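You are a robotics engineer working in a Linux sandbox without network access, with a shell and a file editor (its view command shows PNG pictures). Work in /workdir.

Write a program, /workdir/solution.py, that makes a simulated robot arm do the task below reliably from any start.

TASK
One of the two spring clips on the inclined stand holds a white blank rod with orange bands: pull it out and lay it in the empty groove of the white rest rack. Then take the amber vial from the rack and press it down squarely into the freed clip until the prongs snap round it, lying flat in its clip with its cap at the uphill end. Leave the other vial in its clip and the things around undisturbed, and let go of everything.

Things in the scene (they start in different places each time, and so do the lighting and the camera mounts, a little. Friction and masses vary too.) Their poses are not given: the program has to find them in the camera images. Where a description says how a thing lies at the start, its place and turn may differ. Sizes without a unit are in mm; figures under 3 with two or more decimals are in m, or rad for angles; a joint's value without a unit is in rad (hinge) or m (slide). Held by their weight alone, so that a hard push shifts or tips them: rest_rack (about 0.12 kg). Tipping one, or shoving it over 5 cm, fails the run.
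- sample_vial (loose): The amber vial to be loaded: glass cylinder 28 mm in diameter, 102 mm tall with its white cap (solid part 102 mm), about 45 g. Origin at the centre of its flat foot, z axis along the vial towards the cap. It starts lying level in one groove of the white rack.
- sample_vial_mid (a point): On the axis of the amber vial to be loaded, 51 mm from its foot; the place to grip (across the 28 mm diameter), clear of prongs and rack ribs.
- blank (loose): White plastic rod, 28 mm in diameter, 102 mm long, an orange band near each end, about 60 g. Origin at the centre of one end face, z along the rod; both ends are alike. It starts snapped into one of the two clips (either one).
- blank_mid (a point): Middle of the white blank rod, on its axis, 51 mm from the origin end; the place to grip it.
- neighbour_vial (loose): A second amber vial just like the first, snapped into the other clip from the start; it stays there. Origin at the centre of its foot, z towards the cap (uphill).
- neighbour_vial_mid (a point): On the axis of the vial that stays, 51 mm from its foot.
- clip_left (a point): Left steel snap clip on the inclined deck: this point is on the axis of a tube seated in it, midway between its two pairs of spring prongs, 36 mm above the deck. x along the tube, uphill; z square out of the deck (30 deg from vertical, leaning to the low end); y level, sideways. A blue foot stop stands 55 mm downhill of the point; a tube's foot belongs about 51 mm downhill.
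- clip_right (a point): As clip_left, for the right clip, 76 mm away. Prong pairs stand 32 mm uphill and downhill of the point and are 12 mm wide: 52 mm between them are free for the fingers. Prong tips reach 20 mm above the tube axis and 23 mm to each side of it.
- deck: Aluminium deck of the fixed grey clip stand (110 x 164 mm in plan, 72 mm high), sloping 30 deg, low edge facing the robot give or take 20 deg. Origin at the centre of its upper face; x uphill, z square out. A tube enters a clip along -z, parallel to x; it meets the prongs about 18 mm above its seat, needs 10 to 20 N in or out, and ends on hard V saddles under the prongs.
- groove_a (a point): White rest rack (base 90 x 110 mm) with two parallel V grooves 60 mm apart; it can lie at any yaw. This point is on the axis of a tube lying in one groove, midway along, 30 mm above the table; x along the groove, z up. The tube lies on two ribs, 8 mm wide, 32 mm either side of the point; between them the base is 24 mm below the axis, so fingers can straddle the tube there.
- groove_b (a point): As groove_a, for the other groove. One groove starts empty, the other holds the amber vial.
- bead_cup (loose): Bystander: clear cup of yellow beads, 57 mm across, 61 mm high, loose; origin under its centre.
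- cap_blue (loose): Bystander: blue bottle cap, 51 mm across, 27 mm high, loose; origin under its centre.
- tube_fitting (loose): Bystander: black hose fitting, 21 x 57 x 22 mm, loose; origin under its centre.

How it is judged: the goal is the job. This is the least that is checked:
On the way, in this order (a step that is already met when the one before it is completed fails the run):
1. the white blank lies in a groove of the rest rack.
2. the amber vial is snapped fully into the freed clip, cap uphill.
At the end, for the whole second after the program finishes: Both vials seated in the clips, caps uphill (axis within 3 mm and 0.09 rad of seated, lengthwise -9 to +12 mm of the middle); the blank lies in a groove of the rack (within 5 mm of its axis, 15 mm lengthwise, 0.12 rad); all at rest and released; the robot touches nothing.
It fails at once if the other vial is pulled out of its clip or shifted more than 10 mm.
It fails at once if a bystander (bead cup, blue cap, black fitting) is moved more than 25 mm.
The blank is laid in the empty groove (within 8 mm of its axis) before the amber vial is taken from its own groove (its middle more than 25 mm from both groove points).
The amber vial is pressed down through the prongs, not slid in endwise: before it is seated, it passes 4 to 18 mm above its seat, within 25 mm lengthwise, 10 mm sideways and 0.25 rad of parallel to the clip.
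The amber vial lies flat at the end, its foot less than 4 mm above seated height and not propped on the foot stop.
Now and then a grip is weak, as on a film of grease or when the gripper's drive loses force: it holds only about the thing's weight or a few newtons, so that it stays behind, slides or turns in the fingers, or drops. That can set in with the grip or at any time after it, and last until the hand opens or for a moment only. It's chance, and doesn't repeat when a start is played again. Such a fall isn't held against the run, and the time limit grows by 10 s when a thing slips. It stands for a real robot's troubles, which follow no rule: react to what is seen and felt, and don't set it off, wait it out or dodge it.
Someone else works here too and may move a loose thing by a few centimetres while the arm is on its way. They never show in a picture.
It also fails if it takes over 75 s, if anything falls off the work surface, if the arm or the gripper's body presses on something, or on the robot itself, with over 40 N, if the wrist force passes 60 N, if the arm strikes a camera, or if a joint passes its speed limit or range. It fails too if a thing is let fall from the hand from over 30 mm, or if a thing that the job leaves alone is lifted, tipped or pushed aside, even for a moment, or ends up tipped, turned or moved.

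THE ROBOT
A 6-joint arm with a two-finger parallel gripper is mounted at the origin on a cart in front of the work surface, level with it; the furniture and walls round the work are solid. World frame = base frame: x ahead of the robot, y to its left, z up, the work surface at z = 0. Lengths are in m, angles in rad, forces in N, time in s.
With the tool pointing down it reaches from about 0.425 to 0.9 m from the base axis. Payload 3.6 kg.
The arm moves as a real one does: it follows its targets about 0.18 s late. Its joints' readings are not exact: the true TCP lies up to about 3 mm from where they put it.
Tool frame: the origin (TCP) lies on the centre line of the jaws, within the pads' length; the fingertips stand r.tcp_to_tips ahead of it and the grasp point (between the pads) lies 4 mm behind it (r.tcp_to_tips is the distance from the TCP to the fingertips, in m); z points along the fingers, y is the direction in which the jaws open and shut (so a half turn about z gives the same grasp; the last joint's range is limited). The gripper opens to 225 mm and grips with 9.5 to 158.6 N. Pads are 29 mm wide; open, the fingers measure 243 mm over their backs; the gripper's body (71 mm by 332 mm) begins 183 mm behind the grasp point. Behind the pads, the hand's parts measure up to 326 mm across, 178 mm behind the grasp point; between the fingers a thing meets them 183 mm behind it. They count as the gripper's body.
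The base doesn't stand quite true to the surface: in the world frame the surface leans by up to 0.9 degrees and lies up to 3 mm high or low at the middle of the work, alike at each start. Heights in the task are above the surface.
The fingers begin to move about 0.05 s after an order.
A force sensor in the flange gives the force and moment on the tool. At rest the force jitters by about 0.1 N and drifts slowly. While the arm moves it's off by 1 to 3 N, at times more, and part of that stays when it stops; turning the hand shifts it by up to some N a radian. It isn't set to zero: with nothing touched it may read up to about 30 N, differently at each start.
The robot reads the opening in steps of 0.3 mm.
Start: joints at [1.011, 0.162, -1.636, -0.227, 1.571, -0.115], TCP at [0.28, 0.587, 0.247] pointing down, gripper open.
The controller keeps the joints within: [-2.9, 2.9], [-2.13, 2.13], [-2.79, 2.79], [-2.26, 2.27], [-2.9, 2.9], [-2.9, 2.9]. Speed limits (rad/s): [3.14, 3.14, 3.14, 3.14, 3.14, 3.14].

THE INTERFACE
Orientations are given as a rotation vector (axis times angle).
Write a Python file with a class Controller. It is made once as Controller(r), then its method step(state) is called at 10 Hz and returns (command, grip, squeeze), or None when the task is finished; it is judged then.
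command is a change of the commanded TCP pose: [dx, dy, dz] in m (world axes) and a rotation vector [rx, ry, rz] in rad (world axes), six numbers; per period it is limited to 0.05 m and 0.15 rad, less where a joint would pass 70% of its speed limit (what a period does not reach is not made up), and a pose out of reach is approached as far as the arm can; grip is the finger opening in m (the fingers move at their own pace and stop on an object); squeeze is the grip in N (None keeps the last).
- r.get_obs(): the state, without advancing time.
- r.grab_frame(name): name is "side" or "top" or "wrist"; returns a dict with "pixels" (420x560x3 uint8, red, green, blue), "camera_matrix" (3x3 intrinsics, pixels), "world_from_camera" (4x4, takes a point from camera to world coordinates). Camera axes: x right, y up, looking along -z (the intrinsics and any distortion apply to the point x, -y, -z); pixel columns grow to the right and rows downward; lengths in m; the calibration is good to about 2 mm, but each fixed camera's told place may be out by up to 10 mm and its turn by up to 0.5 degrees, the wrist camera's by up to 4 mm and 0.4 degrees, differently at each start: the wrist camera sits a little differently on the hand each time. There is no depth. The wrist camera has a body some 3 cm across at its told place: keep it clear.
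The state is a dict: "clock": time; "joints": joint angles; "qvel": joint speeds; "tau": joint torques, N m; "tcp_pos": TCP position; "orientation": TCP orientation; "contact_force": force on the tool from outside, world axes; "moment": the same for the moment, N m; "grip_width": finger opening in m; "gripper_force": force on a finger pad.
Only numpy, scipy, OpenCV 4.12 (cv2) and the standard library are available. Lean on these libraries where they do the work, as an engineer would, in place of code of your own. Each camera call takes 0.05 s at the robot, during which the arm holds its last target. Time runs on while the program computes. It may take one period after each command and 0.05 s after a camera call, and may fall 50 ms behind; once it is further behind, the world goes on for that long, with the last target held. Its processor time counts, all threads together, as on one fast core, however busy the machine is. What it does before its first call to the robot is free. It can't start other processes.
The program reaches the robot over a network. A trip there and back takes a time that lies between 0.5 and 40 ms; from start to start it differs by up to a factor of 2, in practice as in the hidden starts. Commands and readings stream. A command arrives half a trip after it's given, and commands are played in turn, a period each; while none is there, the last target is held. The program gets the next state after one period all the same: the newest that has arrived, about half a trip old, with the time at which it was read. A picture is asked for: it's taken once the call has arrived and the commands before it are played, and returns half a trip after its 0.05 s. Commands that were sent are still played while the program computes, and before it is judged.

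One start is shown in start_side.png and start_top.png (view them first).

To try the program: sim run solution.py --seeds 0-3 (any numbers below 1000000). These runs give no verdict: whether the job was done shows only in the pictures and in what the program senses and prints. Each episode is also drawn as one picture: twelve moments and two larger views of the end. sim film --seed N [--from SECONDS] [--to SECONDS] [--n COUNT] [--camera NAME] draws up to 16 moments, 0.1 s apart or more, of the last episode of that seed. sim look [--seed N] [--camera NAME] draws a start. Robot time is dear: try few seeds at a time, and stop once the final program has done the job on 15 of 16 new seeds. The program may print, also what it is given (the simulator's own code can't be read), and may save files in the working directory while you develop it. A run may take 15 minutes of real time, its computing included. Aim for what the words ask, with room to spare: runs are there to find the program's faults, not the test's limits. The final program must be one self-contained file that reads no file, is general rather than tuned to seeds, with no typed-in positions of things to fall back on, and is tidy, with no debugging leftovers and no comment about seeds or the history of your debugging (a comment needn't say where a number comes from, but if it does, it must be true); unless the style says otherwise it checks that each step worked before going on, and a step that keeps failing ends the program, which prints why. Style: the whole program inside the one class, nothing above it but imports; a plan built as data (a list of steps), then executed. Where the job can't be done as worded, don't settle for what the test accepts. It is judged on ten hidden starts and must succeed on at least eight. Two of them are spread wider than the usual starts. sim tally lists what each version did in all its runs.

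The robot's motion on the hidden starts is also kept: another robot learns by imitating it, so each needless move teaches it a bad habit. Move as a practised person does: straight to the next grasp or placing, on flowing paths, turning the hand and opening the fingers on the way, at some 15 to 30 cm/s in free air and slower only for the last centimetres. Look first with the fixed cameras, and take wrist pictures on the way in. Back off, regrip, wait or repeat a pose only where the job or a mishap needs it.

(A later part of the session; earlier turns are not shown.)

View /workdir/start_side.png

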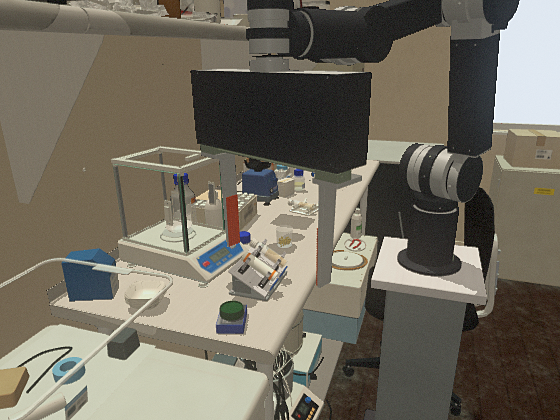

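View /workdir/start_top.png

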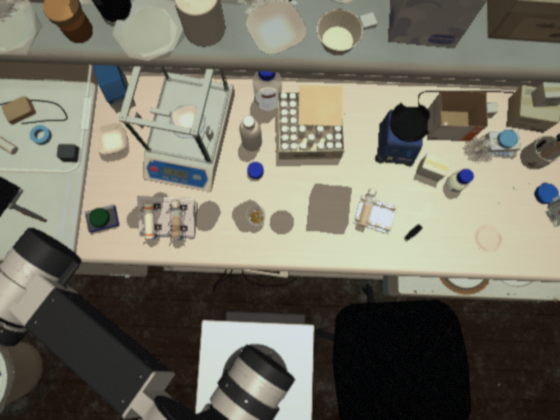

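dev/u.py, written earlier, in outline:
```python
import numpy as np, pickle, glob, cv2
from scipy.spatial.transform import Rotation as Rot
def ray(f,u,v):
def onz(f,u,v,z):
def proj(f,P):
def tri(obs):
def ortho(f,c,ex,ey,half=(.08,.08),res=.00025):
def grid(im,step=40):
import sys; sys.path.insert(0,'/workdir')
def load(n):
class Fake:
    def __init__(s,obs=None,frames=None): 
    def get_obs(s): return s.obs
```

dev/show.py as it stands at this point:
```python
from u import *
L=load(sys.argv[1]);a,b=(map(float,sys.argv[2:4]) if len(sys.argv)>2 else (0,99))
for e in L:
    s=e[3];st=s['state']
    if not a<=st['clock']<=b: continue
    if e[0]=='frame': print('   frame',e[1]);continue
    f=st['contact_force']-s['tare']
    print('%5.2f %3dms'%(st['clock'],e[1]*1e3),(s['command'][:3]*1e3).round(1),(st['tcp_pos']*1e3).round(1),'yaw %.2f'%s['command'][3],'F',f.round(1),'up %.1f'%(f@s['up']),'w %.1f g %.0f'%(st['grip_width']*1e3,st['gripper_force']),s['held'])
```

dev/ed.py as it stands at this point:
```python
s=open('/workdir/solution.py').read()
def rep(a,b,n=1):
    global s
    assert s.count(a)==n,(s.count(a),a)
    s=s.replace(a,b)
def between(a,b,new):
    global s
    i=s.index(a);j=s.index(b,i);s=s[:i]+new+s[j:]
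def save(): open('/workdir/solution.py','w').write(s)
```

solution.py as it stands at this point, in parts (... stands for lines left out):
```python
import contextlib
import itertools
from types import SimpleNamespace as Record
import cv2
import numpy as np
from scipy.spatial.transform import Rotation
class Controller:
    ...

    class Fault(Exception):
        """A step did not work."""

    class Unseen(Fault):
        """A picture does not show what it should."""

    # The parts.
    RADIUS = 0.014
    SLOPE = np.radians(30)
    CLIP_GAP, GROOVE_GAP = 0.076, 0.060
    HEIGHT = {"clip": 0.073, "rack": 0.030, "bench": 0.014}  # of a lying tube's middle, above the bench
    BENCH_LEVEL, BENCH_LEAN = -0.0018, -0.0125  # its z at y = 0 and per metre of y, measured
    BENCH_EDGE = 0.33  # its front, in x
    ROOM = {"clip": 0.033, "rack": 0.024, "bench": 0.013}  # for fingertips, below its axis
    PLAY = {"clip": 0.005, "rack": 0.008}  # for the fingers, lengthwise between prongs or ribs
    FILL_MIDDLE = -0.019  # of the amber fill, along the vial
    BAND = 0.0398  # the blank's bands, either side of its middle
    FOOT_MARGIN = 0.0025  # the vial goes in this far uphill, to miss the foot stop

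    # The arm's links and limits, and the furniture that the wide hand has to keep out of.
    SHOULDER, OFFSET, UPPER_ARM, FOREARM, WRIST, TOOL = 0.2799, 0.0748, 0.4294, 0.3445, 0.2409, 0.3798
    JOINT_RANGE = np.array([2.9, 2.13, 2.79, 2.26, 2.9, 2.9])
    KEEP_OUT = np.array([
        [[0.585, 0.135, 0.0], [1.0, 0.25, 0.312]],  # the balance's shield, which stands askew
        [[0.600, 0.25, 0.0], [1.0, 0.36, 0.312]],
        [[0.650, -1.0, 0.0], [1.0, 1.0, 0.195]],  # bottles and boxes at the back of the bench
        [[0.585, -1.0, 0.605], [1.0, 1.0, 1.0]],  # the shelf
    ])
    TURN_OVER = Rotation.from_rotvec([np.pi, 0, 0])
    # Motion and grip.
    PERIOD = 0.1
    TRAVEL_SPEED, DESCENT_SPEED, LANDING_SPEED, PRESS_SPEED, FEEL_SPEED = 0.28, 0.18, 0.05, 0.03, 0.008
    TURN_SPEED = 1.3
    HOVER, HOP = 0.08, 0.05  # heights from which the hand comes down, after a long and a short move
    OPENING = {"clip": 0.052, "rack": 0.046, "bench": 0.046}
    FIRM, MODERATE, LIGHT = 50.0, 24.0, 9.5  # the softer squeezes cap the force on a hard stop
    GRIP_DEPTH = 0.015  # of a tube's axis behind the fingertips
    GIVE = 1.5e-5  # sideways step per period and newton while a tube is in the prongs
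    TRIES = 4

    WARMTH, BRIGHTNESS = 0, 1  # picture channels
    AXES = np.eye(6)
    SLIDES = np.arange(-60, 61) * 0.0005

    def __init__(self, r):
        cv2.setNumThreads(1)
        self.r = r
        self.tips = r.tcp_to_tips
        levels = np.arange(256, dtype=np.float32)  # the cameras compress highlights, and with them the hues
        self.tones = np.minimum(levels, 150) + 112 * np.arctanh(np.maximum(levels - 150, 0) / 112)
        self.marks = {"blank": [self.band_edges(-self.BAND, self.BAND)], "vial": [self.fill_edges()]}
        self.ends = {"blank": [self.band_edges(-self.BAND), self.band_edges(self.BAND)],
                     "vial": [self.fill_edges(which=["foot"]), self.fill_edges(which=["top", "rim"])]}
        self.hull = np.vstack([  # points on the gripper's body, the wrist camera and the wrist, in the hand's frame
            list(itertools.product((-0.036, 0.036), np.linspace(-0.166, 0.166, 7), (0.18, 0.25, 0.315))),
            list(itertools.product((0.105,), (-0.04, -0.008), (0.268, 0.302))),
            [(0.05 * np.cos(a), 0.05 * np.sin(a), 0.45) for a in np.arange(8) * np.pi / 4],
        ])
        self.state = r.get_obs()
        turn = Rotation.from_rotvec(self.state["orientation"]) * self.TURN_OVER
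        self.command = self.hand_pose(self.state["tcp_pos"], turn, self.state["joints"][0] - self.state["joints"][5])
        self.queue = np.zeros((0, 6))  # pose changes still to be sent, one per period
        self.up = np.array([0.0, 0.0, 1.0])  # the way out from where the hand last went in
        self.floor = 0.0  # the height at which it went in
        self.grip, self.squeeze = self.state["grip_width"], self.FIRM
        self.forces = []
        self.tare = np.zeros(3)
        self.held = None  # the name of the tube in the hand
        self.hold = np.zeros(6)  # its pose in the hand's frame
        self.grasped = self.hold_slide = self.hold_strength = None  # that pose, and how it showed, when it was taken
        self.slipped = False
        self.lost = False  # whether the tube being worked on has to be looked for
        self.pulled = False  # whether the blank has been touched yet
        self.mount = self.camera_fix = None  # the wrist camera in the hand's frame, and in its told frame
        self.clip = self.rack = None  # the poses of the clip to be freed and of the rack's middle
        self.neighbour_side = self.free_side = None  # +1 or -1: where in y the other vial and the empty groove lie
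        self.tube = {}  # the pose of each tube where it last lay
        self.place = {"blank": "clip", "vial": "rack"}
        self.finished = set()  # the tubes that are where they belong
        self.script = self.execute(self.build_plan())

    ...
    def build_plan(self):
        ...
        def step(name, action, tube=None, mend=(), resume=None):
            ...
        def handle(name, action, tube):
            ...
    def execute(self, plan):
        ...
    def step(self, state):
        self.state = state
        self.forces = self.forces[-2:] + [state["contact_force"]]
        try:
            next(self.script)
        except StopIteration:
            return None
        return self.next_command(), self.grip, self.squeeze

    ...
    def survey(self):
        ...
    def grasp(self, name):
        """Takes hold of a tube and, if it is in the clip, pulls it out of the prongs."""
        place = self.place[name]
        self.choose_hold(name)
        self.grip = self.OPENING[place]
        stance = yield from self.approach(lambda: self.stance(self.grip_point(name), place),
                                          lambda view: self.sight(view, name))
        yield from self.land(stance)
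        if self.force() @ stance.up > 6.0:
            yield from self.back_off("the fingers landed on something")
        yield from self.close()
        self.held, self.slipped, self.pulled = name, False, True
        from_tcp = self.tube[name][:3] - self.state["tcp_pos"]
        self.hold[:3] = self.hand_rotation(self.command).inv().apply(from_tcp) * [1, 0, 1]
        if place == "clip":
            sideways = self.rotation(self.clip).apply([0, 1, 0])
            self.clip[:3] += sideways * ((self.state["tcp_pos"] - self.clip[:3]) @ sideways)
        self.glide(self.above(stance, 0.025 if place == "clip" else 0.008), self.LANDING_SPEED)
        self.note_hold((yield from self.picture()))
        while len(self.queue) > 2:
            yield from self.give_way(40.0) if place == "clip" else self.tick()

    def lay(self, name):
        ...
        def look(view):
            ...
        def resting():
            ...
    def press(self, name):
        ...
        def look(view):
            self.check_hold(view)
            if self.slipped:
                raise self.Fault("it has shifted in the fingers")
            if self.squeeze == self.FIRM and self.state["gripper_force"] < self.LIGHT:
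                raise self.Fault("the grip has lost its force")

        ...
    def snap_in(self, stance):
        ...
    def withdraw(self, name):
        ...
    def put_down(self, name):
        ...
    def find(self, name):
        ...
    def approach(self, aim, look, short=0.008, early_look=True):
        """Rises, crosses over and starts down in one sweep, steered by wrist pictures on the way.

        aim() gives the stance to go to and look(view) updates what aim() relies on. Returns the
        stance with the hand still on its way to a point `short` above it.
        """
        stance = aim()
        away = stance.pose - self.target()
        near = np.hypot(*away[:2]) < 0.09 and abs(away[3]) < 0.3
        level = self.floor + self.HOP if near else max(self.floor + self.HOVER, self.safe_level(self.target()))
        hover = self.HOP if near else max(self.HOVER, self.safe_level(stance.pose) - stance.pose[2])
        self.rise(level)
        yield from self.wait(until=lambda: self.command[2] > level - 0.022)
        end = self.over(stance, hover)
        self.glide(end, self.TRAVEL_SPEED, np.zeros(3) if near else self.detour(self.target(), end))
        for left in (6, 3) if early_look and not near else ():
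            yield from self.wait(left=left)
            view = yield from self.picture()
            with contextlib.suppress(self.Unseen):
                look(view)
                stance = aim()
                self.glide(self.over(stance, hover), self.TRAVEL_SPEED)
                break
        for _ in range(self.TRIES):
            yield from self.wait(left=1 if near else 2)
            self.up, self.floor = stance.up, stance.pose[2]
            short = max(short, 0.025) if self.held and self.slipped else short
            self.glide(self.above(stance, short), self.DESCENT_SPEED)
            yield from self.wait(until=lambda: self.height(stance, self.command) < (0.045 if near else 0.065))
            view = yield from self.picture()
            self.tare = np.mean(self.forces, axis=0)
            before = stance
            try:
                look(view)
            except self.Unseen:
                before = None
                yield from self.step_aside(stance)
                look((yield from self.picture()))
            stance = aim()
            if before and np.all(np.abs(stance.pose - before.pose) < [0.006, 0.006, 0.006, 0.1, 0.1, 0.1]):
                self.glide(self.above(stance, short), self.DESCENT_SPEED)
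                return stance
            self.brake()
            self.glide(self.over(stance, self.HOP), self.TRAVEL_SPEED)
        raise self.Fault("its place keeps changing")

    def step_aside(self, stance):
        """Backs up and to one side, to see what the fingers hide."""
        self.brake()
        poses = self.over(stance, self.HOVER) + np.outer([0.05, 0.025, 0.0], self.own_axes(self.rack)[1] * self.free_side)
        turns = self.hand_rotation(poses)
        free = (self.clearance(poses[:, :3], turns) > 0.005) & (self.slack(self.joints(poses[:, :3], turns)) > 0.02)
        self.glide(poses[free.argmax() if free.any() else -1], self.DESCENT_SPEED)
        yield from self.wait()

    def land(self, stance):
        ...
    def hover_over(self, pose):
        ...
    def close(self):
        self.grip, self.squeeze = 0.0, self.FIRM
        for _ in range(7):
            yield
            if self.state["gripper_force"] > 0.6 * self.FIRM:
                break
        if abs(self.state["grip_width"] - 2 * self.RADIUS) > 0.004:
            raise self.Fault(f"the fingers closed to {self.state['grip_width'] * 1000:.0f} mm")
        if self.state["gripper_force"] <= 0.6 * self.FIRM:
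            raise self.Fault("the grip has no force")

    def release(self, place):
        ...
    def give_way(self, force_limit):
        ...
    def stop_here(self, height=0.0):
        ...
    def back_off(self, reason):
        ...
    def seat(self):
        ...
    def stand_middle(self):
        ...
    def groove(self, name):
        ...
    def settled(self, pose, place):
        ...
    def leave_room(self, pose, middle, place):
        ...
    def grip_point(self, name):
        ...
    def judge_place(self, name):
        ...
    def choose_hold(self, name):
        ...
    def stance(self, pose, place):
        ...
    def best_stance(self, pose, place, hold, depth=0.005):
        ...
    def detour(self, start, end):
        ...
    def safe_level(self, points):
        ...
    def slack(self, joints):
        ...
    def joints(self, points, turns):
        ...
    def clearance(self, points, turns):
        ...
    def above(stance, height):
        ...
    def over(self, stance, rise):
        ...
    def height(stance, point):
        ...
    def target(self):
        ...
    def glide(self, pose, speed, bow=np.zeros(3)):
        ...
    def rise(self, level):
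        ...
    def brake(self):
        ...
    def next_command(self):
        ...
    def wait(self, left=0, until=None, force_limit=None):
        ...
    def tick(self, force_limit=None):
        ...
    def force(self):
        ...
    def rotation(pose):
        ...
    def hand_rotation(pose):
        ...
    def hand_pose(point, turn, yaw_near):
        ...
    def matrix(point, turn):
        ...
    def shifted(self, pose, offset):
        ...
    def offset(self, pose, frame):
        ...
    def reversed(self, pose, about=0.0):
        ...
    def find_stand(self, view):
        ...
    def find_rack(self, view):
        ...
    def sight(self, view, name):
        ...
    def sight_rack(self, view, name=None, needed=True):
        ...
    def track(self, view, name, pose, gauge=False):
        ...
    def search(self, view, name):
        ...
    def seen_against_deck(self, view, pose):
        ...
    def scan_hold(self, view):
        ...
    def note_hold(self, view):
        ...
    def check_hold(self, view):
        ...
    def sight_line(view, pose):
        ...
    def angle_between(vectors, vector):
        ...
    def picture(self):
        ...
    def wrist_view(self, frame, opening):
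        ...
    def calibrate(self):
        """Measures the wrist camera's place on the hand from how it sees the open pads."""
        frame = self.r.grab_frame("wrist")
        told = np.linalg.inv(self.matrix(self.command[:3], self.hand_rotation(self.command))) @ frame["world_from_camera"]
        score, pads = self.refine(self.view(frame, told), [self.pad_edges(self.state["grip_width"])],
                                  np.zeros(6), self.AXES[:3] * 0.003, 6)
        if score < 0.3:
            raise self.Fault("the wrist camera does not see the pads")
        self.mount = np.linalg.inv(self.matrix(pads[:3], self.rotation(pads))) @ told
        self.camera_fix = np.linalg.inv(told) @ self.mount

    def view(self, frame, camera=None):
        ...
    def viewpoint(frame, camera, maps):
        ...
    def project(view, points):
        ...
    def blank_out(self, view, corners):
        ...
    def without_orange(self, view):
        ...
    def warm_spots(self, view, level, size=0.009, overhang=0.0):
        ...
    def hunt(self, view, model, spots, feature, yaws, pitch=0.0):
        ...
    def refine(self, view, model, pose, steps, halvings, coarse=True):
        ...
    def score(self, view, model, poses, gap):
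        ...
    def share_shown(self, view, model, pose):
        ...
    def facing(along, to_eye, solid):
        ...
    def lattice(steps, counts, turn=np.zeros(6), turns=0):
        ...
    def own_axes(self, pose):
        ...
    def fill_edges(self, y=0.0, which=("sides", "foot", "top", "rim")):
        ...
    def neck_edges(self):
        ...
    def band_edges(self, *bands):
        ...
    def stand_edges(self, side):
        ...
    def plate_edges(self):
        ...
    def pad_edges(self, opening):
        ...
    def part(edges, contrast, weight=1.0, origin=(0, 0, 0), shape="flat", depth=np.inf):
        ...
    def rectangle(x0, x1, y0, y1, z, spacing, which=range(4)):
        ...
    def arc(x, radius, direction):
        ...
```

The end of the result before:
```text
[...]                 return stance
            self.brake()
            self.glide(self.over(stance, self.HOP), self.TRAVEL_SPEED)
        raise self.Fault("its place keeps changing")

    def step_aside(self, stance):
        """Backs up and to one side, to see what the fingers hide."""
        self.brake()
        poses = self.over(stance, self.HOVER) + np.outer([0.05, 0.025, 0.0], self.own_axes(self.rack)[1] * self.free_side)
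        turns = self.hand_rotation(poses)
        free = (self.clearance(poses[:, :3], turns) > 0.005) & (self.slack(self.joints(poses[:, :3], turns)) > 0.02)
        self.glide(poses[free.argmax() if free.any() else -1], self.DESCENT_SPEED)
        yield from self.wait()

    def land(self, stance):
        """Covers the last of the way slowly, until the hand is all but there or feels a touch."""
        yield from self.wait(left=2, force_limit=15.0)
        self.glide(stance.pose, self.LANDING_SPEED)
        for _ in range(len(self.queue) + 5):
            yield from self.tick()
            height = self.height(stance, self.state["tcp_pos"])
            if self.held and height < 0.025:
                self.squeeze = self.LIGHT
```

```bash
cd /workdir/dev; cat > t_g.py <<'E'
from u import *
for fn in sorted(glob.glob('logs/17*.pkl')):
    L=[e for e in load(fn) if e[0]=='step'];out=[]
    for i in range(3,len(L)):
        s=L[i][3]
        if all(L[j][3]['held'] and L[j][2] is not None and L[j][2][2]==50 and L[j][2][1]==0 for j in range(i-3,i+1)) and s['state']['gripper_force']<40: out.append('%.1f:%.0f/%.1f'%(s['state']['clock'],s['state']['gripper_force'],s['state']['grip_width']*1e3))
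    if out: print(fn,[k for k in glob.glob('logs/s*.pkl') if __import__('os').readlink(k)==fn[5:]],*out[:14])
E
python3 t_g.py;  python3 show.py 19 14 15.6 | cut -c1-150
```

```text
logs/1799220607178.pkl [] 6.8:37/27.4 6.9:4/28.0
logs/1799221097249.pkl ['logs/s1.pkl'] 25.8:18/27.7 25.9:19/27.7 26.0:19/27.7 26.1:19/27.7 26.2:19/27.7 26.3:19/27.7 26.4:19/27.7 26.5:19/27.7 26.6:19/27.7 26.7:19/27.7 26.8:19/27.7 26.9:19/27.7 27.0:19/27.7 27.1:19/27.7
logs/1799221413954.pkl ['logs/s5.pkl'] 13.8:30/27.4 13.9:30/27.4 14.0:30/27.4 14.1:30/27.4 14.2:30/27.4 14.3:30/27.4 14.4:30/27.4 14.6:30/27.4 14.7:30/27.4 14.8:30/27.4 14.8:30/27.4 14.9:30/27.4 15.1:30/27.4 15.2:30/27.4
logs/1799221825819.pkl ['logs/s9.pkl'] 13.2:1/28.0
logs/1799221826010.pkl ['logs/s10.pkl'] 22.9:26/27.7 23.1:26/27.7 23.1:26/27.7 23.3:26/27.7 23.4:26/27.7 23.5:26/27.7 23.6:26/27.7 23.7:26/27.7 23.8:26/27.7 23.9:26/27.7 24.0:26/27.7 24.1:26/27.7 24.2:26/27.7 24.3:26/27.7
logs/1799221826698.pkl ['logs/s7.pkl'] 9.1:6/27.7
logs/1799222590926.pkl ['logs/s16.pkl'] 6.6:0/31.0 6.7:1/31.0 6.8:0/31.0 6.9:0/31.0 7.0:0/31.0 7.1:0/31.0 7.2:0/31.0 7.3:0/31.0 7.4:0/28.8 17.3:0/31.0 17.4:0/31.0 17.5:0/31.0 17.6:0/31.0 17.7:0/28.8
logs/1799222590983.pkl ['logs/s15.pkl'] 4.3:0/31.0 4.4:2/31.0 4.5:2/31.0 4.6:0/31.0 4.7:0/31.0 4.8:0/31.0 4.9:0/31.0 5.0:0/31.0 5.1:0/28.8 14.3:0/31.0 14.4:0/31.0 14.5:0/31.0 14.6:0/31.0 14.7:0/28.8
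logs/1799222749606.pkl ['logs/s17.pkl'] 6.7:0/29.6 6.8:0/32.7 6.9:0/33.0 7.1:0/30.7 18.0:0/29.6 18.1:0/32.7 18.2:0/33.0 18.3:0/30.7
logs/1799222749740.pkl ['logs/s18.pkl'] 8.6:0/29.6 8.7:0/32.7 8.8:0/33.0 8.9:0/30.7 20.3:0/29.6 20.4:0/32.7 20.5:0/33.0 20.6:0/30.7
logs/1799223427595.pkl ['logs/s19.pkl'] 9.5:15/27.7 9.6:12/27.7 9.7:12/27.7 14.5:37/27.4 14.6:7/27.7 14.7:7/27.7 14.8:7/27.7 14.9:7/27.7 15.0:7/27.7 15.1:7/27.7 15.2:7/27.7
14.04   0ms [406.7 118.2 123.5] [408.6 194.  117.2] yaw 0.07 F [ 0.8  0.1 -3.4] up -3.4 w 27.4 g 50 vial
14.14   0ms [406.4  91.2 126.3] [408.4 167.  120.3] yaw 0.05 F [-0.2  0.3 -2.4] up -2.3 w 27.4 g 50 vial
14.24   0ms [406.   64.3 128.9] [408.2 140.1 123.4] yaw 0.03 F [ 0.7  0.3 -2.5] up -2.4 w 27.4 g 50 vial
14.34   0ms [405.7  37.3 131.3] [408.  113.1 126.2] yaw 0.01 F [ 0.4 -1.7 -1.8] up -2.0 w 27.4 g 50 vial
14.44   0ms [405.4  10.4 133.5] [407.7  86.2 128.8] yaw -0.02 F [-2.3 -2.1 -2.3] up -2.4 w 27.4 g 50 vial
14.54   0ms [405.1 -16.6 135.5] [407.5  58.7 131.3] yaw -0.04 F [-1.4  0.2 -2.1] up -2.1 w 27.4 g 37 vial
14.64   0ms [404.7 -43.5 137.4] [407.2  30.1 133.8] yaw -0.06 F [-0.8 -0.8 -1.9] up -1.9 w 27.7 g 7 vial
14.74   1ms [404.4 -70.5 139.1] [406.8   3.1 135.9] yaw -0.08 F [-1.5 -0.1 -2.1] up -2.0 w 27.7 g 7 vial
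14.84   0ms [404.1 -97.4 140.6] [406.4 -23.8 137.7] yaw -0.11 F [-1.5 -0.7 -2.1] up -2.1 w 27.7 g 7 vial
14.94   0ms [ 403.8 -124.4  142. ] [405.9 -50.7 139.4] yaw -0.13 F [-0.5  0.8 -0.3] up -0.2 w 27.7 g 7 vial
15.04   0ms [ 403.4 -151.3  143.2] [405.5 -77.5 140.8] yaw -0.15 F [ 0.6 -0.3 -0.7] up -0.7 w 27.7 g 7 vial
15.14   0ms [ 403.1 -178.3  144.2] [ 405.2 -104.4  142.8] yaw -0.17 F [ 0.5  0.1 -3.2] up -3.2 w 27.7 g 7 vial
15.24   0ms [ 402.8 -205.2  145.2] [ 405.5 -131.6  146.1] yaw -0.20 F [-1.  -0.2  0.1] up 0.1 w 27.7 g 7 vial
15.34   0ms [ 402.5 -232.2  146.1] [ 405.2 -158.6  147.7] yaw -0.22 F [-1.2 -1.6 -3.2] up -3.3 w 27.7 g 50 vial
15.44   0ms [ 402.1 -257.7  146.9] [ 404.7 -185.5  148.8] yaw -0.24 F [-0.1  0.3 -2.7] up -2.7 w 27.7 g 50 vial
15.54   0ms [ 401.9 -278.5  147.5] [ 403.2 -211.6  148.4] yaw -0.26 F [ 2.2 -0.5 -0.4] up -0.5 w 27.7 g 50 vial
```

```bash
cd /workdir/dev; cat > t_g2.py <<'E'
from u import *
import os
for fn in sorted(glob.glob('logs/17*.pkl')):
    L=[e for e in load(fn) if e[0]=='step' and e[2] is not None];out=[];run=[]
    for i in range(3,len(L)):
        s=L[i][3];sq=min(L[j][2][2] for j in range(i-3,i+1))
        if all(L[j][3]['held'] and L[j][2][1]==0 for j in range(i-3,i+1)) and s['state']['gripper_force']<.8*sq and s['state']['grip_width']<.0285: run.append((s['state']['clock'],s['state']['gripper_force'],sq,s['held']))
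        elif run:
            out.append('[%s %.1f-%.1f f%s of %s then held=%s f=%.0f sq=%.0f]'%(run[0][3],run[0][0],run[-1][0],sorted({round(r[1]) for r in run}),sorted({r[2] for r in run}),s['held'],s['state']['gripper_force'],L[i][2][2]));run=[]
    print(fn[5:],[k[5:-4] for k in glob.glob('logs/s*.pkl') if os.readlink(k)==fn[5:]],*out)
E
python3 t_g2.py; python3 show.py 5 13 21 | cut -c1-150 | awk 'NR%3==0';  python3 show.py 19 9.2 10.2 | cut -c1-150
```

```text
1799219576240.pkl ['s0']
1799220607113.pkl []
1799220607143.pkl ['s2']
1799220607178.pkl [] [blank 6.8-6.9 f[4, 37] of [50.0] then held=blank f=50 sq=50]
1799221097249.pkl ['s1'] [vial 25.8-29.1 f[18, 19] of [50.0] then held=vial f=19 sq=10] [vial 38.1-38.4 f[2, 7] of [9.5] then held=vial f=2 sq=10] [vial 38.7-38.7 f[7] of [9.5] then held=vial f=9 sq=10]
1799221409178.pkl ['s3']
1799221413954.pkl ['s5'] [vial 13.8-18.0 f[30] of [50.0] then held=vial f=30 sq=24]
1799221414118.pkl ['s4']
1799221414992.pkl ['s6']
1799221825819.pkl ['s9'] [vial 13.2-13.2 f[1] of [50.0] then held=vial f=50 sq=50]
1799221825903.pkl ['s8']
1799221826010.pkl ['s10'] [vial 22.9-26.3 f[26] of [50.0] then held=vial f=26 sq=24] [vial 47.2-47.3 f[3, 5] of [50.0] then held=vial f=50 sq=50] [vial 51.1-51.1 f[4] of [24.0] then held=vial f=24 sq=24]
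1799221826698.pkl ['s7'] [blank 9.1-9.1 f[6] of [50.0] then held=blank f=50 sq=50]
1799222191639.pkl ['s12'] [vial 16.9-17.5 f[15, 16] of [24.0] then held=vial f=24 sq=24] [vial 19.3-19.3 f[3] of [9.5] then held=vial f=50 sq=50]
1799222191949.pkl ['s11']
1799222192136.pkl ['s13']
1799222192260.pkl ['s14']
1799222590926.pkl ['s16']
1799222590983.pkl ['s15']
1799222749606.pkl ['s17']
1799222749740.pkl ['s18']
1799223191586.pkl []
1799223427595.pkl ['s19'] [blank 9.5-9.7 f[12, 15] of [50.0] then held=blank f=12 sq=10] [vial 14.5-15.2 f[7, 37] of [50.0] then held=vial f=50 sq=50]
1799223668998.pkl ['s40']
1799223669033.pkl ['s37']
1799223669038.pkl ['s53']
1799223669042.pkl ['s28']
13.22   0ms [395.6 217.8  27.2] [396.4 218.7  28.7] yaw 3.48 F [-0.2 -1.  -2.3] up -2.5 w 44.3 g 0 None
13.42  17ms [395.5 218.2  28.1] [396.  218.3  28. ] yaw 3.48 F [-0.1 -0.2 -1.6] up -1.5 w 27.4 g 50 vial
13.78   0ms [393.4 224.5  43.9] [394.5 217.   27.6] yaw 3.48 F [ 0.9  0.3 -0.8] up -0.8 w 27.4 g 30 vial
   frame wrist
14.35   0ms [386.  245.4 107.2] [387.  234.4  71.7] yaw 3.44 F [ 0.2 -1.1 -4.5] up -4.6 w 27.4 g 30 vial
14.65   0ms [397.4 207.9 125.5] [385.3 239.1 103.3] yaw 3.16 F [-0.6  2.3 -1.8] up -0.7 w 27.4 g 30 vial
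14.95   0ms [412.5 156.  146.1] [398.8 205.3 126.5] yaw 2.77 F [-0.2  0.4 -3.9] up -3.4 w 27.4 g 30 vial
15.25   0ms [425.9 104.1 163.4] [413.1 154.  146. ] yaw 2.38 F [-3.5  0.7 -2.8] up -1.8 w 27.4 g 30 vial
15.55   0ms [437.1  52.3 176.1] [426.4 102.3 162.9] yaw 2.00 F [-3.   2.6 -5. ] up -3.2 w 27.4 g 30 vial
15.85   0ms [445.5   0.4 183.5] [437.4  50.5 175.2] yaw 1.61 F [ 0.   1.2 -4.3] up -3.5 w 27.4 g 30 vial
16.15   0ms [451.2 -51.4 185.2] [445.8  -1.2 182.2] yaw 1.23 F [-0.2  2.6 -2.4] up -1.2 w 27.4 g 30 vial
16.45   0ms [ 454.2 -103.3  181.7] [451.7 -53.1 186.1] yaw 0.84 F [ 1.6  4.7 -3. ] up -1.1 w 27.4 g 30 vial
16.75   0ms [ 455.2 -155.1  174.1] [ 451.9 -103.6  179.2] yaw 0.45 F [ 0.7  4.4 -1.7] up 0.0 w 27.4 g 30 vial
17.05   0ms [ 454.8 -206.1  163.9] [ 451.9 -154.3  170.1] yaw 0.07 F [ 3.   4.3 -1. ] up 0.3 w 27.4 g 30 vial
17.35   0ms [ 455.5 -232.1  156.4] [ 451.7 -202.9  160.6] yaw -0.12 F [ 3.2  1.5 -0.6] up -2.0 w 27.4 g 30 vial
17.65   0ms [ 473.7 -235.4  124.3] [ 454.9 -227.7  151.8] yaw -0.13 F [ 0.8  1.9 -2. ] up -2.0 w 27.4 g 30 vial
17.92  25ms [ 484.3 -236.7  106. ] [ 472.1 -237.4  132.9] yaw -0.13 F [ 1.4 -0.3  0.4] up -0.4 w 27.4 g 30 vial
18.22   0ms [ 485.7 -236.9  103.4] [ 485.1 -238.4  110.9] yaw -0.13 F [ 0.7 -0.5  0.4] up -0.1 w 27.7 g 24 vial
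18.52   0ms [ 488.9 -237.3   97.8] [ 486.6 -237.2  104.4] yaw -0.13 F [ 1.3 -0.2  0.9] up 0.1 w 27.7 g 24 vial
18.82   0ms [ 493.3 -237.8   90.3] [ 489.6 -237.    97.9] yaw -0.13 F [1.1 0.7 0.8] up 0.2 w 27.7 g 24 vial
19.12   0ms [ 497.5 -238.2   82.9] [ 493.9 -237.8   90.8] yaw -0.13 F [-3.3  1.8  7.6] up 8.3 w 27.7 g 24 vial
19.42   1ms [ 499.7 -238.5   79.1] [ 497.7 -238.1   83.2] yaw -0.13 F [ 1.3 -1.3  2. ] up 1.0 w 27.7 g 24 vial
19.72   0ms [ 500.  -238.6   78.4] [ 499.2 -238.2   79.3] yaw -0.13 F [ 2.8 -2.2 -1.9] up -3.1 w 27.7 g 10 vial
20.02   0ms [ 501.1 -238.9   76.6] [ 499.8 -238.2   78.4] yaw -0.13 F [ 2.7 -3.  -1.6] up -2.9 w 27.7 g 10 vial
   frame wrist
20.58   1ms [ 499.9 -238.9   78.6] [ 501.2 -238.8   76.2] yaw -0.13 F [-1.   1.3  0.2] up 0.8 w 29.4 g 0 None
20.88   0ms [ 482.6 -236.7  108.9] [ 498.4 -236.9   80. ] yaw -0.13 F [ 2.5 -0.5 -0.4] up -1.6 w 51.8 g 0 None
 9.22   0ms [424.6 267.4  74. ] [420.3 260.5 100.8] yaw 0.24 F [ 0.4  2.2 -1.3] up -0.8 w 27.4 g 50 blank
   frame wrist
 9.32   5ms [425.5 263.7  56. ] [419.9 265.2  94.3] yaw 0.24 F [-3.1  0.3 -4.5] up -4.2 w 27.4 g 50 blank
 9.48  29ms [426.8 259.8  40.4] [426.4 268.7  81.8] yaw 0.24 F [ 2.6 -0.2  1.5] up 1.3 w 27.7 g 15 blank
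 9.58   0ms [428.1 256.4  30.4] [426.3 268.1  69.2] yaw 0.23 F [ 0.7 -0.2 -0.4] up -0.4 w 27.7 g 12 blank
 9.68   0ms [428.8 254.6  25. ] [426.6 265.6  54.5] yaw 0.23 F [ 1.2  0.7 -0.9] up -0.8 w 27.7 g 12 blank
 9.78   0ms [428.9 254.   22. ] [427.4 262.4  41.8] yaw 0.23 F [ 0.8 -1.  -0.2] up -0.5 w 27.7 g 12 blank
 9.88   0ms [429.  253.8  21.1] [428.2 259.6  33. ] yaw 0.23 F [ 1.1 -1.3 -0.7] up -1.0 w 27.7 g 9 blank
 9.98   0ms [429.  253.8  21.1] [428.8 257.3  27.2] yaw 0.23 F [ 1.1 -1.6 -1.9] up -2.2 w 27.7 g 9 blank
10.08   0ms [429.  253.8  21.1] [429.  255.8  24. ] yaw 0.23 F [ 1.  -1.2 -1. ] up -1.3 w 27.7 g 9 blank
10.18   0ms [429.  253.8  21.1] [429.1 255.   22.6] yaw 0.23 F [ 0.8 -1.3 -0.4] up -0.7 w 27.7 g 9 None
```

```bash
cd /workdir/dev && cat > e1.py <<'E'
from ed import rep,between,save
import ed
rep("        self.forces = []\n","        self.recent = []  # the last three states\n")
rep('''        self.forces = self.forces[-2:] + [state["contact_force"]]''','''        self.recent = self.recent[-2:] + [state]''')
rep('''np.mean(self.forces, axis=0)''','''np.mean([state["contact_force"] for state in self.recent], axis=0)''')
rep('''            if self.squeeze == self.FIRM and self.state["gripper_force"] < self.LIGHT:''','''            if self.squeeze == self.FIRM and all(state["gripper_force"] < self.FEEBLE for state in self.recent):''')
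rep('''    GRIP_DEPTH =''','''    FEEBLE = 6.0  # a grip below this cannot be trusted to work the prongs
    GRIP_DEPTH =''')
rep('''            if self.state["gripper_force"] > 0.6 * self.FIRM:''','''            if self.state["gripper_force"] > self.LIGHT and self.state["grip_width"] < 2 * self.RADIUS + 0.001:''')
rep('''        if self.state["gripper_force"] <= 0.6 * self.FIRM:''','''        if self.state["gripper_force"] < self.FEEBLE:''')
ed.s=ed.s.replace("self.pulled","self.touched")
rep('''        poses = self.over(stance, self.HOVER) + np.outer([0.05, 0.025, 0.0], self.own_axes(self.rack)[1] * self.free_side)
''','''        sideways = self.own_axes(self.rack)[1] * self.free_side
        poses = self.over(stance, self.HOVER) + np.outer([0.05, 0.025, 0.0], sideways)
''')
rep('''        told = np.linalg.inv(self.matrix(self.command[:3], self.hand_rotation(self.command))) @ frame["world_from_camera"]
''','''        hand = self.matrix(self.command[:3], self.hand_rotation(self.command))
        told = np.linalg.inv(hand) @ frame["world_from_camera"]
''')
rep("    # The parts.\n","    # The parts and the bench.\n")
rep("# its z at y = 0 and per metre of y, measured","# the bench's z at y = 0 and per metre of y, measured")
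rep("# its front, in x","# x of its front edge, with a margin")
rep("# for fingertips, below its axis","# for fingertips, below a lying tube's axis")
rep('''    SLIDES = np.arange(-60, 61) * 0.0005''','''    SLIDES = np.arange(-60, 61) * 0.0005  # lengthwise shifts at which a held tube is looked for''')
save()
E
python3 e1.py; cd ..; sed -n 365,560p solution.py; sed -n 680,830p solution.py
```

```text
            height = self.height(stance, self.state["tcp_pos"])
            if self.held and height < 0.025:
                self.squeeze = self.LIGHT
            if self.force() @ stance.up > 6.0:
                return self.stop_here()
            if not len(self.queue) and height < 0.003:
                return

    def hover_over(self, pose):
        """Moves the upright hand to where the wrist camera has a wide view round a point."""
        self.rise(self.HEIGHT["clip"] + self.HOVER)
        yield from self.wait(left=3)
        self.glide(np.r_[0.42, pose[1] - 0.1 * np.sign(pose[1]), 0.18, 0, 0, 0], self.TRAVEL_SPEED)
        self.up = np.array([0.0, 0.0, 1.0])

    def close(self):
        self.grip, self.squeeze = 0.0, self.FIRM
        for _ in range(7):
            yield
            if self.state["gripper_force"] > self.LIGHT and self.state["grip_width"] < 2 * self.RADIUS + 0.001:
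                break
        if abs(self.state["grip_width"] - 2 * self.RADIUS) > 0.004:
            raise self.Fault(f"the fingers closed to {self.state['grip_width'] * 1000:.0f} mm")
        if self.state["gripper_force"] < self.FEEBLE:
            raise self.Fault("the grip has no force")

    def release(self, place):
        self.held = None
        self.grip = self.OPENING[place]
        for _ in range(10):
            yield
            if self.state["grip_width"] > 2 * self.RADIUS + 0.001:
                return
        raise self.Fault("the fingers do not open")

    def give_way(self, force_limit):
        """One period of motion, yielding to the clip's sideways push."""
        sideways = self.rotation(self.clip).apply([0, 1, 0])
        self.queue[0, :3] += sideways * self.GIVE * (self.force() @ sideways)
        yield from self.tick(force_limit)

    def stop_here(self, height=0.0):
        """Drops the queued motion and takes the target back at once to where the hand has got to."""
        ahead = (self.state["tcp_pos"] - self.command[:3]) @ self.up + height
        self.queue = np.array([np.r_[self.up * max(ahead, 0.0), 0, 0, 0]])

    def back_off(self, reason):
        self.stop_here(0.002)
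        yield from self.wait()
        raise self.Fault(reason)

    # ------------------------------------------------------------------ places

    def seat(self):
        return self.shifted(self.clip, [self.FOOT_MARGIN, 0, 0])

    def stand_middle(self):
        return self.shifted(self.clip, [0, self.neighbour_side * self.CLIP_GAP / 2, 0])

    def groove(self, name):
        side = self.free_side if name == "blank" else -self.free_side
        return self.shifted(self.rack, [0, side * self.GROOVE_GAP / 2, 0])

    def settled(self, pose, place):
        """The pose at the height at which a tube lies in such a place."""
        return np.r_[pose[:2], self.HEIGHT[place] + self.BENCH_LEVEL + self.BENCH_LEAN * pose[1], pose[3:]]

    def leave_room(self, pose, middle, place):
        """A tube's pose, slid lengthwise as needed to keep the fingers between the prongs or ribs."""
        fingers = self.offset(pose, middle)[0] - self.hold[0] * np.cos(self.hold[3])
        return self.shifted(pose, [np.clip(fingers, -self.PLAY[place], self.PLAY[place]) - fingers, 0, 0])

    def grip_point(self, name):
        pose, place = self.tube[name], self.place[name]
        if place == "bench":
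            return pose
        return self.leave_room(pose, self.clip if place == "clip" else self.groove(name), place)

    def judge_place(self, name):
        """Tells from a tube's pose what it lies on, and whether it is where it belongs."""
        pose = self.tube[name]
        for place, middle in (("clip", self.clip), ("rack", self.groove(name))):
            along, aside, above = self.offset(pose, middle)
            parallel = abs(np.sin(pose[3] - middle[3])) < 0.09
            if parallel and abs(along) < 0.04 and abs(aside) < 0.0045 and above > -0.012:
                break
        else:
            self.place[name] = "bench"
            lying = self.settled(pose, "bench")
            on_rack = np.linalg.norm(pose[:2] - self.rack[:2]) < 0.07 and pose[2] > lying[2] + 0.008
            on_stand = pose[4] != 0
            self.tube[name] = pose if on_rack or on_stand else lying
            return
        self.place[name] = place
        seated = above < 0.006
        self.tube[name] = self.shifted(middle, [along, aside, 0 if seated else above])
        if name == "blank" and place == "rack" and seated and abs(along) < 0.01:
            self.finished.add(name)
            self.rack[2] = self.tube["vial"][2] = middle[2] + above / 2
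        elif name == "vial" and np.cos(pose[3] - middle[3]) < 0:
            self.tube[name] = self.reversed(self.tube[name])
        elif name == "vial" and place == "clip" and seated and -0.004 < along < 0.008:
            self.finished.add(name)

    # ------------------------------------------------------------------ choosing the hand's pose

    def choose_hold(self, name):
        """Picks how the fingers take a tube, to suit both where it lies and where it goes.

        They slant towards the cap, which shares the deck's slope between the two places: the arm
        cannot lean the full 30 degrees this near its base. The half-turned grip is for tight spots.
        """
        place = self.place[name]
        goal = (self.groove(name), "rack") if name == "blank" else (self.seat(), "clip")
        poses = [self.tube[name]]
        if name == "blank" and place != "clip":
            poses.append(self.reversed(poses[0]))
        options = []
        for pose, turn, slant in itertools.product(poses, (0.0, np.pi), np.radians(np.arange(0, 23, 3.75))):
            hold = np.array([np.cos(turn) * (0.003 if name == "vial" else 0.001), 0, 0, turn, slant, 0])
            ends = self.best_stance(pose, place, hold), self.best_stance(*goal, hold)
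            hold[2] = min(self.GRIP_DEPTH, *(end.depth for end in ends)) - self.tips
            cost = sum(end.cost for end in ends) + ((slant - 0.17) / 0.2) ** 2 + 4 * (turn != self.hold[3])
            options.append((cost, hold, pose))
        _, self.hold, self.tube[name] = min(options, key=lambda option: option[0])

    def stance(self, pose, place):
        stance = self.best_stance(pose, place, self.hold, self.hold[2] + self.tips)
        if not stance.feasible:
            raise self.Fault("the hand cannot reach there")
        return stance

    def best_stance(self, pose, place, hold, depth=0.005):
        """The hand's pose for a tube at `pose`, leaning about the tube for reach and clearance."""
        leans = np.zeros(1) if place == "clip" else np.radians(np.arange(-24, 25, 3))
        leaning = self.rotation(pose) * Rotation.from_euler("x", leans)
        turns = leaning * self.rotation(hold).inv()
        ups = leaning.apply([0, 0, 1])
        points = pose[:3] - turns.apply(hold[:3])
        half_span = self.OPENING[place] / 2 + 0.009
        corner = 0.0145 * abs(np.sin(hold[4])) * np.cos(leans) + half_span * np.abs(np.sin(leans))
        depths = (self.ROOM[place] - 0.003 - corner) / (np.cos(hold[4]) * np.cos(leans))
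        hovers = points + ups * self.HOVER / ups[:, 2:]
        joints = self.joints(points, turns)
        slack = np.minimum(self.slack(joints), self.slack(self.joints(hovers, turns)))
        clear = np.minimum(self.clearance(points, turns), self.clearance(hovers, turns))
        yaws = joints[:, 0] - joints[:, 5]
        feasible = (slack > 0.02) & (clear > 0) & (depths > depth - 0.0015)
        shortfalls = [(0.22 - slack) / 0.08, (0.03 - clear) / 0.012,
                      (self.GRIP_DEPTH - depths) / 0.004, np.abs(leans) / 0.35]
        cost = (np.maximum(shortfalls, 0) ** 2).sum(axis=0) + 0.5 * np.abs(yaws - self.command[3]) + 100 * ~feasible
        k = cost.argmin()
        return Record(pose=self.hand_pose(points[k], turns[k], yaws[k]), up=ups[k],
                      depth=depths[k], cost=cost[k], feasible=feasible[k])

    def detour(self, start, end):
        """How far the way between two hand poses should bow to pass over the stand and the furniture."""
        bows = np.array(list(itertools.product((0, -0.025, -0.05, -0.075, 0.025), (0,), (0.01, 0.03, 0.05, 0.07))))
        shares = np.linspace(0.05, 0.95, 12)[:, None]
        poses = np.tile(start + shares * (end - start), (len(bows), 1, 1))
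        poses[:, :, :3] += bows[:, None] * np.sin(np.pi * shares)
        poses = poses.reshape(-1, 6)
        points, turns = poses[:, :3], self.hand_rotation(poses)
        shortfalls = [(0.15 - self.slack(self.joints(points, turns))) / 0.05,
                      (0.025 - self.clearance(points, turns)) / 0.008,
                      (self.safe_level(points) - points[:, 2]) / 0.008]
        cost = (np.maximum(shortfalls, 0) ** 2).sum(axis=0).reshape(len(bows), -1).max(axis=1)
        return bows[(cost + np.linalg.norm(bows, axis=1) / 0.04).argmin()]

    def safe_level(self, points):
        """How high the hand has to be for a tube in it to pass over the stand and the things around."""
        beside_stand = np.linalg.norm(points[..., :2] - self.stand_middle()[:2], axis=-1) - 0.12
        return self.clip[2] + self.HOVER - 0.008 - np.clip(beside_stand, 0, 0.045)

    def slack(self, joints):
        """The angle left to the nearest joint limit."""
        return (self.JOINT_RANGE - np.abs(joints)).min(axis=1)

    def joints(self, points, turns):
        """Inverse kinematics, elbow up, for a batch of hand poses."""
        frames = turns.as_matrix()
        wrist = points + self.TOOL * frames[:, :, 2]
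        radius = np.maximum(np.hypot(wrist[:, 0], wrist[:, 1]), self.OFFSET)
        base = np.arctan2(wrist[:, 1], wrist[:, 0]) - np.arcsin(self.OFFSET / radius)
        frames = Rotation.from_euler("z", -base).as_matrix() @ frames
        tilt = np.arctan2(frames[:, 2, 2], -frames[:, 0, 2])
        link = np.stack([np.sin(tilt), np.zeros_like(tilt), np.cos(tilt)], axis=1)
        out = np.sqrt(radius ** 2 - self.OFFSET ** 2) - self.WRIST * link[:, 0]
        high = wrist[:, 2] - self.SHOULDER - self.WRIST * link[:, 2]
        upper, fore = self.UPPER_ARM, self.FOREARM
        elbow = np.arccos(np.clip((out ** 2 + high ** 2 - upper ** 2 - fore ** 2) / (2 * upper * fore), -1, 1))
        shoulder = np.arctan2(out, high) - np.arctan2(fore * np.sin(elbow), upper + fore * np.cos(elbow))
        spin = np.arctan2((link * frames[:, :, 1]).sum(axis=1), (link * frames[:, :, 0]).sum(axis=1))
        return np.stack([base, shoulder, -elbow, tilt - shoulder - elbow, np.arccos(frames[:, 1, 2]), spin], axis=1)

    def clearance(self, points, turns):
        if not found or max(match[0] for match in found) < 0.2:
            raise self.Fault("the clip stand is not in sight")
        _, clip, self.neighbour_side = max(found, key=lambda match: match[0])
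        self.clip = self.settled(clip, "clip")
        self.tube["blank"] = self.clip.copy()

    def find_rack(self, view):
        """The amber vial that is not in the stand, and the rack under it."""
        spots = self.warm_spots(view, self.HEIGHT["rack"])
        spots = spots[np.linalg.norm(spots[:, :2] - self.stand_middle()[:2], axis=1) > 0.1]
        found = []
        for score, vial in self.hunt(view, self.marks["vial"], spots, [self.FILL_MIDDLE, 0, 0],
                                     np.radians(np.arange(0, 180, 10))):
            for pose, side in itertools.product((vial, self.reversed(vial, self.FILL_MIDDLE)), (1, -1)):
                rack = self.shifted(pose, [0, side * self.GROOVE_GAP / 2, 0])
                racks = rack + self.lattice(self.own_axes(rack)[:2] * 0.003, (3, 1), self.AXES[3] * 0.04, 2)
                fits = self.score(view, [self.plate_edges()], racks, 0.0035)
                found.append((score + 0.5 * fits.max(), pose, racks[fits.argmax()], side))
        if not found or max(match[0] for match in found) < 0.5:
            raise self.Fault("the rack with the vial is not in sight")
        _, vial, rack, self.free_side = max(found, key=lambda match: match[0])
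        self.tube["vial"], self.rack = self.settled(vial, "rack"), self.settled(rack, "rack")

    def sight(self, view, name):
        """Updates the pose of a tube that is about to be grasped."""
        if name == "blank" and self.place[name] == "clip" and not self.touched:
            clip = self.track(view, "stand", self.clip, gauge=True)
            error = (clip - self.clip) * [1, 1, 0, 0, 0, 0]  # the top camera's, so the rack shares it
            self.rack, self.tube["vial"] = self.rack + error, self.tube["vial"] + error
            self.clip, self.tube[name] = clip, clip.copy()
        elif self.place[name] == "rack":
            self.sight_rack(view, name)
        else:
            self.tube[name] = self.track(view, name, self.tube[name])

    def sight_rack(self, view, name=None, needed=True):
        """Updates the rack's pose from a tube lying in it. The plate tells if only the tube has slid."""
        lying = [tube for tube in ("vial", "blank") if self.place[tube] == "rack" and tube != self.held]
        name = name or next(iter(lying), None)
        if name is None:
            return
        old = self.tube[name]
        try:
            self.tube[name] = new = self.track(view, name, old)
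        except self.Unseen:
            if needed:
                raise
            return
        along, aside, _ = self.offset(self.rack, old)
        slide = self.offset(new, old)[0]
        racks = [self.shifted(new, [along - back, np.sign(aside) * self.GROOVE_GAP / 2, 0]) for back in (0, slide)]
        nudges = self.lattice(self.own_axes(new)[:1] * 0.002, (2,))
        fits = [self.score(view, [self.plate_edges()], rack + nudges, 0.002).max() for rack in racks]
        self.rack = racks[int(abs(slide) > 0.01 and fits[1] > fits[0])]

    def track(self, view, name, pose, gauge=False):
        """The pose of a thing last known within a few centimetres of `pose`; `gauge` measures its height too."""
        view = self.without_orange(view) if name == "vial" else view
        model = self.stand_edges(self.neighbour_side) if name == "stand" else self.marks[name]
        moves = self.lattice(self.AXES[:2] * 0.006, (9, 9), self.AXES[3] * 0.12, 0 if name == "stand" else 3)
        scores = self.score(view, model, pose + moves, 0.005) - np.linalg.norm(moves[:, :2], axis=1)
        steps = self.AXES[[0, 1, 3]] * [[0.003], [0.003], [0.05]]
        _, found = self.refine(view, model, pose + moves[scores.argmax()], steps, 3)
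        slid = found + self.lattice(self.own_axes(found)[:1] * [0.001, 0.001, 0, 0, 0, 0], (9,))
        found = slid[self.score(view, model, slid, 0.0015).argmax()]
        score, found = self.refine(view, model, found, steps / 4, 3, coarse=False)
        if self.share_shown(view, model, found) < 0.7:  # a half-hidden thing counts as unturned unless plainly not
            unturned = self.refine(view, model, pose, steps[:2] / 2, 4, coarse=False)
            score, found = unturned if unturned[0] > 0.7 * score else (score, found)
        if gauge:
            steps = [*steps / 4, self.sight_line(view, found) * 0.003]
            score, gauged = self.refine(view, model, found, steps, 4, coarse=False)
            found = (found + gauged) / 2 if name == "stand" else gauged
        shown = self.share_shown(view, model, found)
        moved = np.linalg.norm(found[:2] - pose[:2]) > 0.012
        if shown < 0.4 or score < max(0.25 * shown, 0.2 * moved):
            raise self.Unseen(f"the {name} is not to be seen where it was")
        return found

    def search(self, view, name):
        """The pose of a tube anywhere in the picture, lying level or on the deck's slope; else None."""
        view = self.without_orange(view) if name == "vial" else view
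        along, size, quality = (self.BAND, 0.005, 0.38) if name == "blank" else (self.FILL_MIDDLE, 0.009, 0.32)
        other = self.shifted(self.clip, [self.FILL_MIDDLE, self.neighbour_side * self.CLIP_GAP, 0])[:3] - view.eye
        level, uphill = np.radians(np.arange(0, 360, 9)), self.clip[3] + np.linspace(-0.4, 0.4, 7)
        found = []
        for height, yaws, pitch in ((0.022, level, 0.0), (0.075, uphill, self.SLOPE)):
            spots = self.warm_spots(view, height + along * np.sin(pitch), size, overhang=0.025)
            spots = spots[self.angle_between(spots - view.eye, other) * np.linalg.norm(other) > 0.03]
            for _, pose in self.hunt(view, self.marks[name], spots, [along, 0, 0], yaws, pitch):
                steps = [*self.AXES[[0, 1, 3]] * [[0.002], [0.002], [0.03]], self.sight_line(view, pose) * 0.006]
                score, pose = self.refine(view, self.marks[name], pose, steps, 4)
                if name == "vial":
                    ends = np.array([pose] if pitch else [pose, self.reversed(pose, self.FILL_MIDDLE)])
                    necks = self.score(view, [self.neck_edges()], ends, 0.002)
                    score, pose = min(score, necks.max()), ends[necks.argmax()]
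                if pose[0] > self.BENCH_EDGE and self.seen_against_deck(view, pose) == bool(pitch):
                    found.append((score, pose))
        score, pose = max(found, key=lambda match: match[0], default=(0, None))
        return pose if score > quality else None

    def seen_against_deck(self, view, pose):
        """Whether the line of sight through a point meets the stand's deck."""
        deck = self.shifted(self.stand_middle(), [0, 0, -0.036])
        eye, point = self.offset(view.eye, deck), self.offset(pose, deck)
        hit = eye + (point - eye) * eye[2] / (eye[2] - point[2])
        return abs(hit[0]) < 0.064 and abs(hit[1]) < 0.082

    def scan_hold(self, view):
        """For each end of the held tube, how well it shows at each of SLIDES along its axis."""
        poses = self.grasped + np.outer(self.SLIDES, self.own_axes(self.grasped)[0])
        return np.array([self.score(view.of_hand, [end], poses, 0.0015) for end in self.ends[self.held]])

    def note_hold(self, view):
        """Notes where the ends of a tube that has just been taken show, and corrects its place in the hand."""
        self.grasped = self.hold.copy()
        scans = self.scan_hold(view)
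        self.hold_slide = self.SLIDES[(scans.sum(axis=0) - 10 * np.abs(self.SLIDES)).argmax()]
        self.hold_strength = scans[:, np.abs(self.SLIDES - self.hold_slide) < 0.0012].max(axis=1)
        if abs(self.hold_slide) > 0.003:
            self.hold[0] += self.hold_slide * np.cos(self.hold[3])

    def check_hold(self, view):
        """Notices if neither end of the held tube shows where it did, or if they show better elsewhere."""
        scans = self.scan_hold(view)
        strength = scans[:, np.abs(self.SLIDES - self.hold_slide) < 0.0012].max(axis=1)
        both = scans.sum(axis=0)
        if np.all(strength < 0.6 * self.hold_strength) or both.max() > 1.4 * strength.sum():
            self.slipped = True
            self.hold[0] = self.grasped[0] + self.SLIDES[both.argmax()] * np.cos(self.hold[3])

    @staticmethod
    def sight_line(view, pose):
        line = pose[:3] - view.eye
        return np.r_[line / np.linalg.norm(line), 0, 0, 0]

    @staticmethod
    def angle_between(vectors, vector):
        return np.arctan2(np.linalg.norm(np.cross(vectors, vector), axis=1), vectors @ vector)

    # ------------------------------------------------------------------ pictures

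    def picture(self):
        """Takes a wrist picture, and keeps the arm moving before working on it."""
        frame = self.r.grab_frame("wrist")
        opening = self.state["grip_width"]
        yield from self.tick()
        return self.wrist_view(frame, opening)

    def wrist_view(self, frame, opening):
        """The scene without the hand and what it holds; `of_hand` is the view in the hand's frame."""
```

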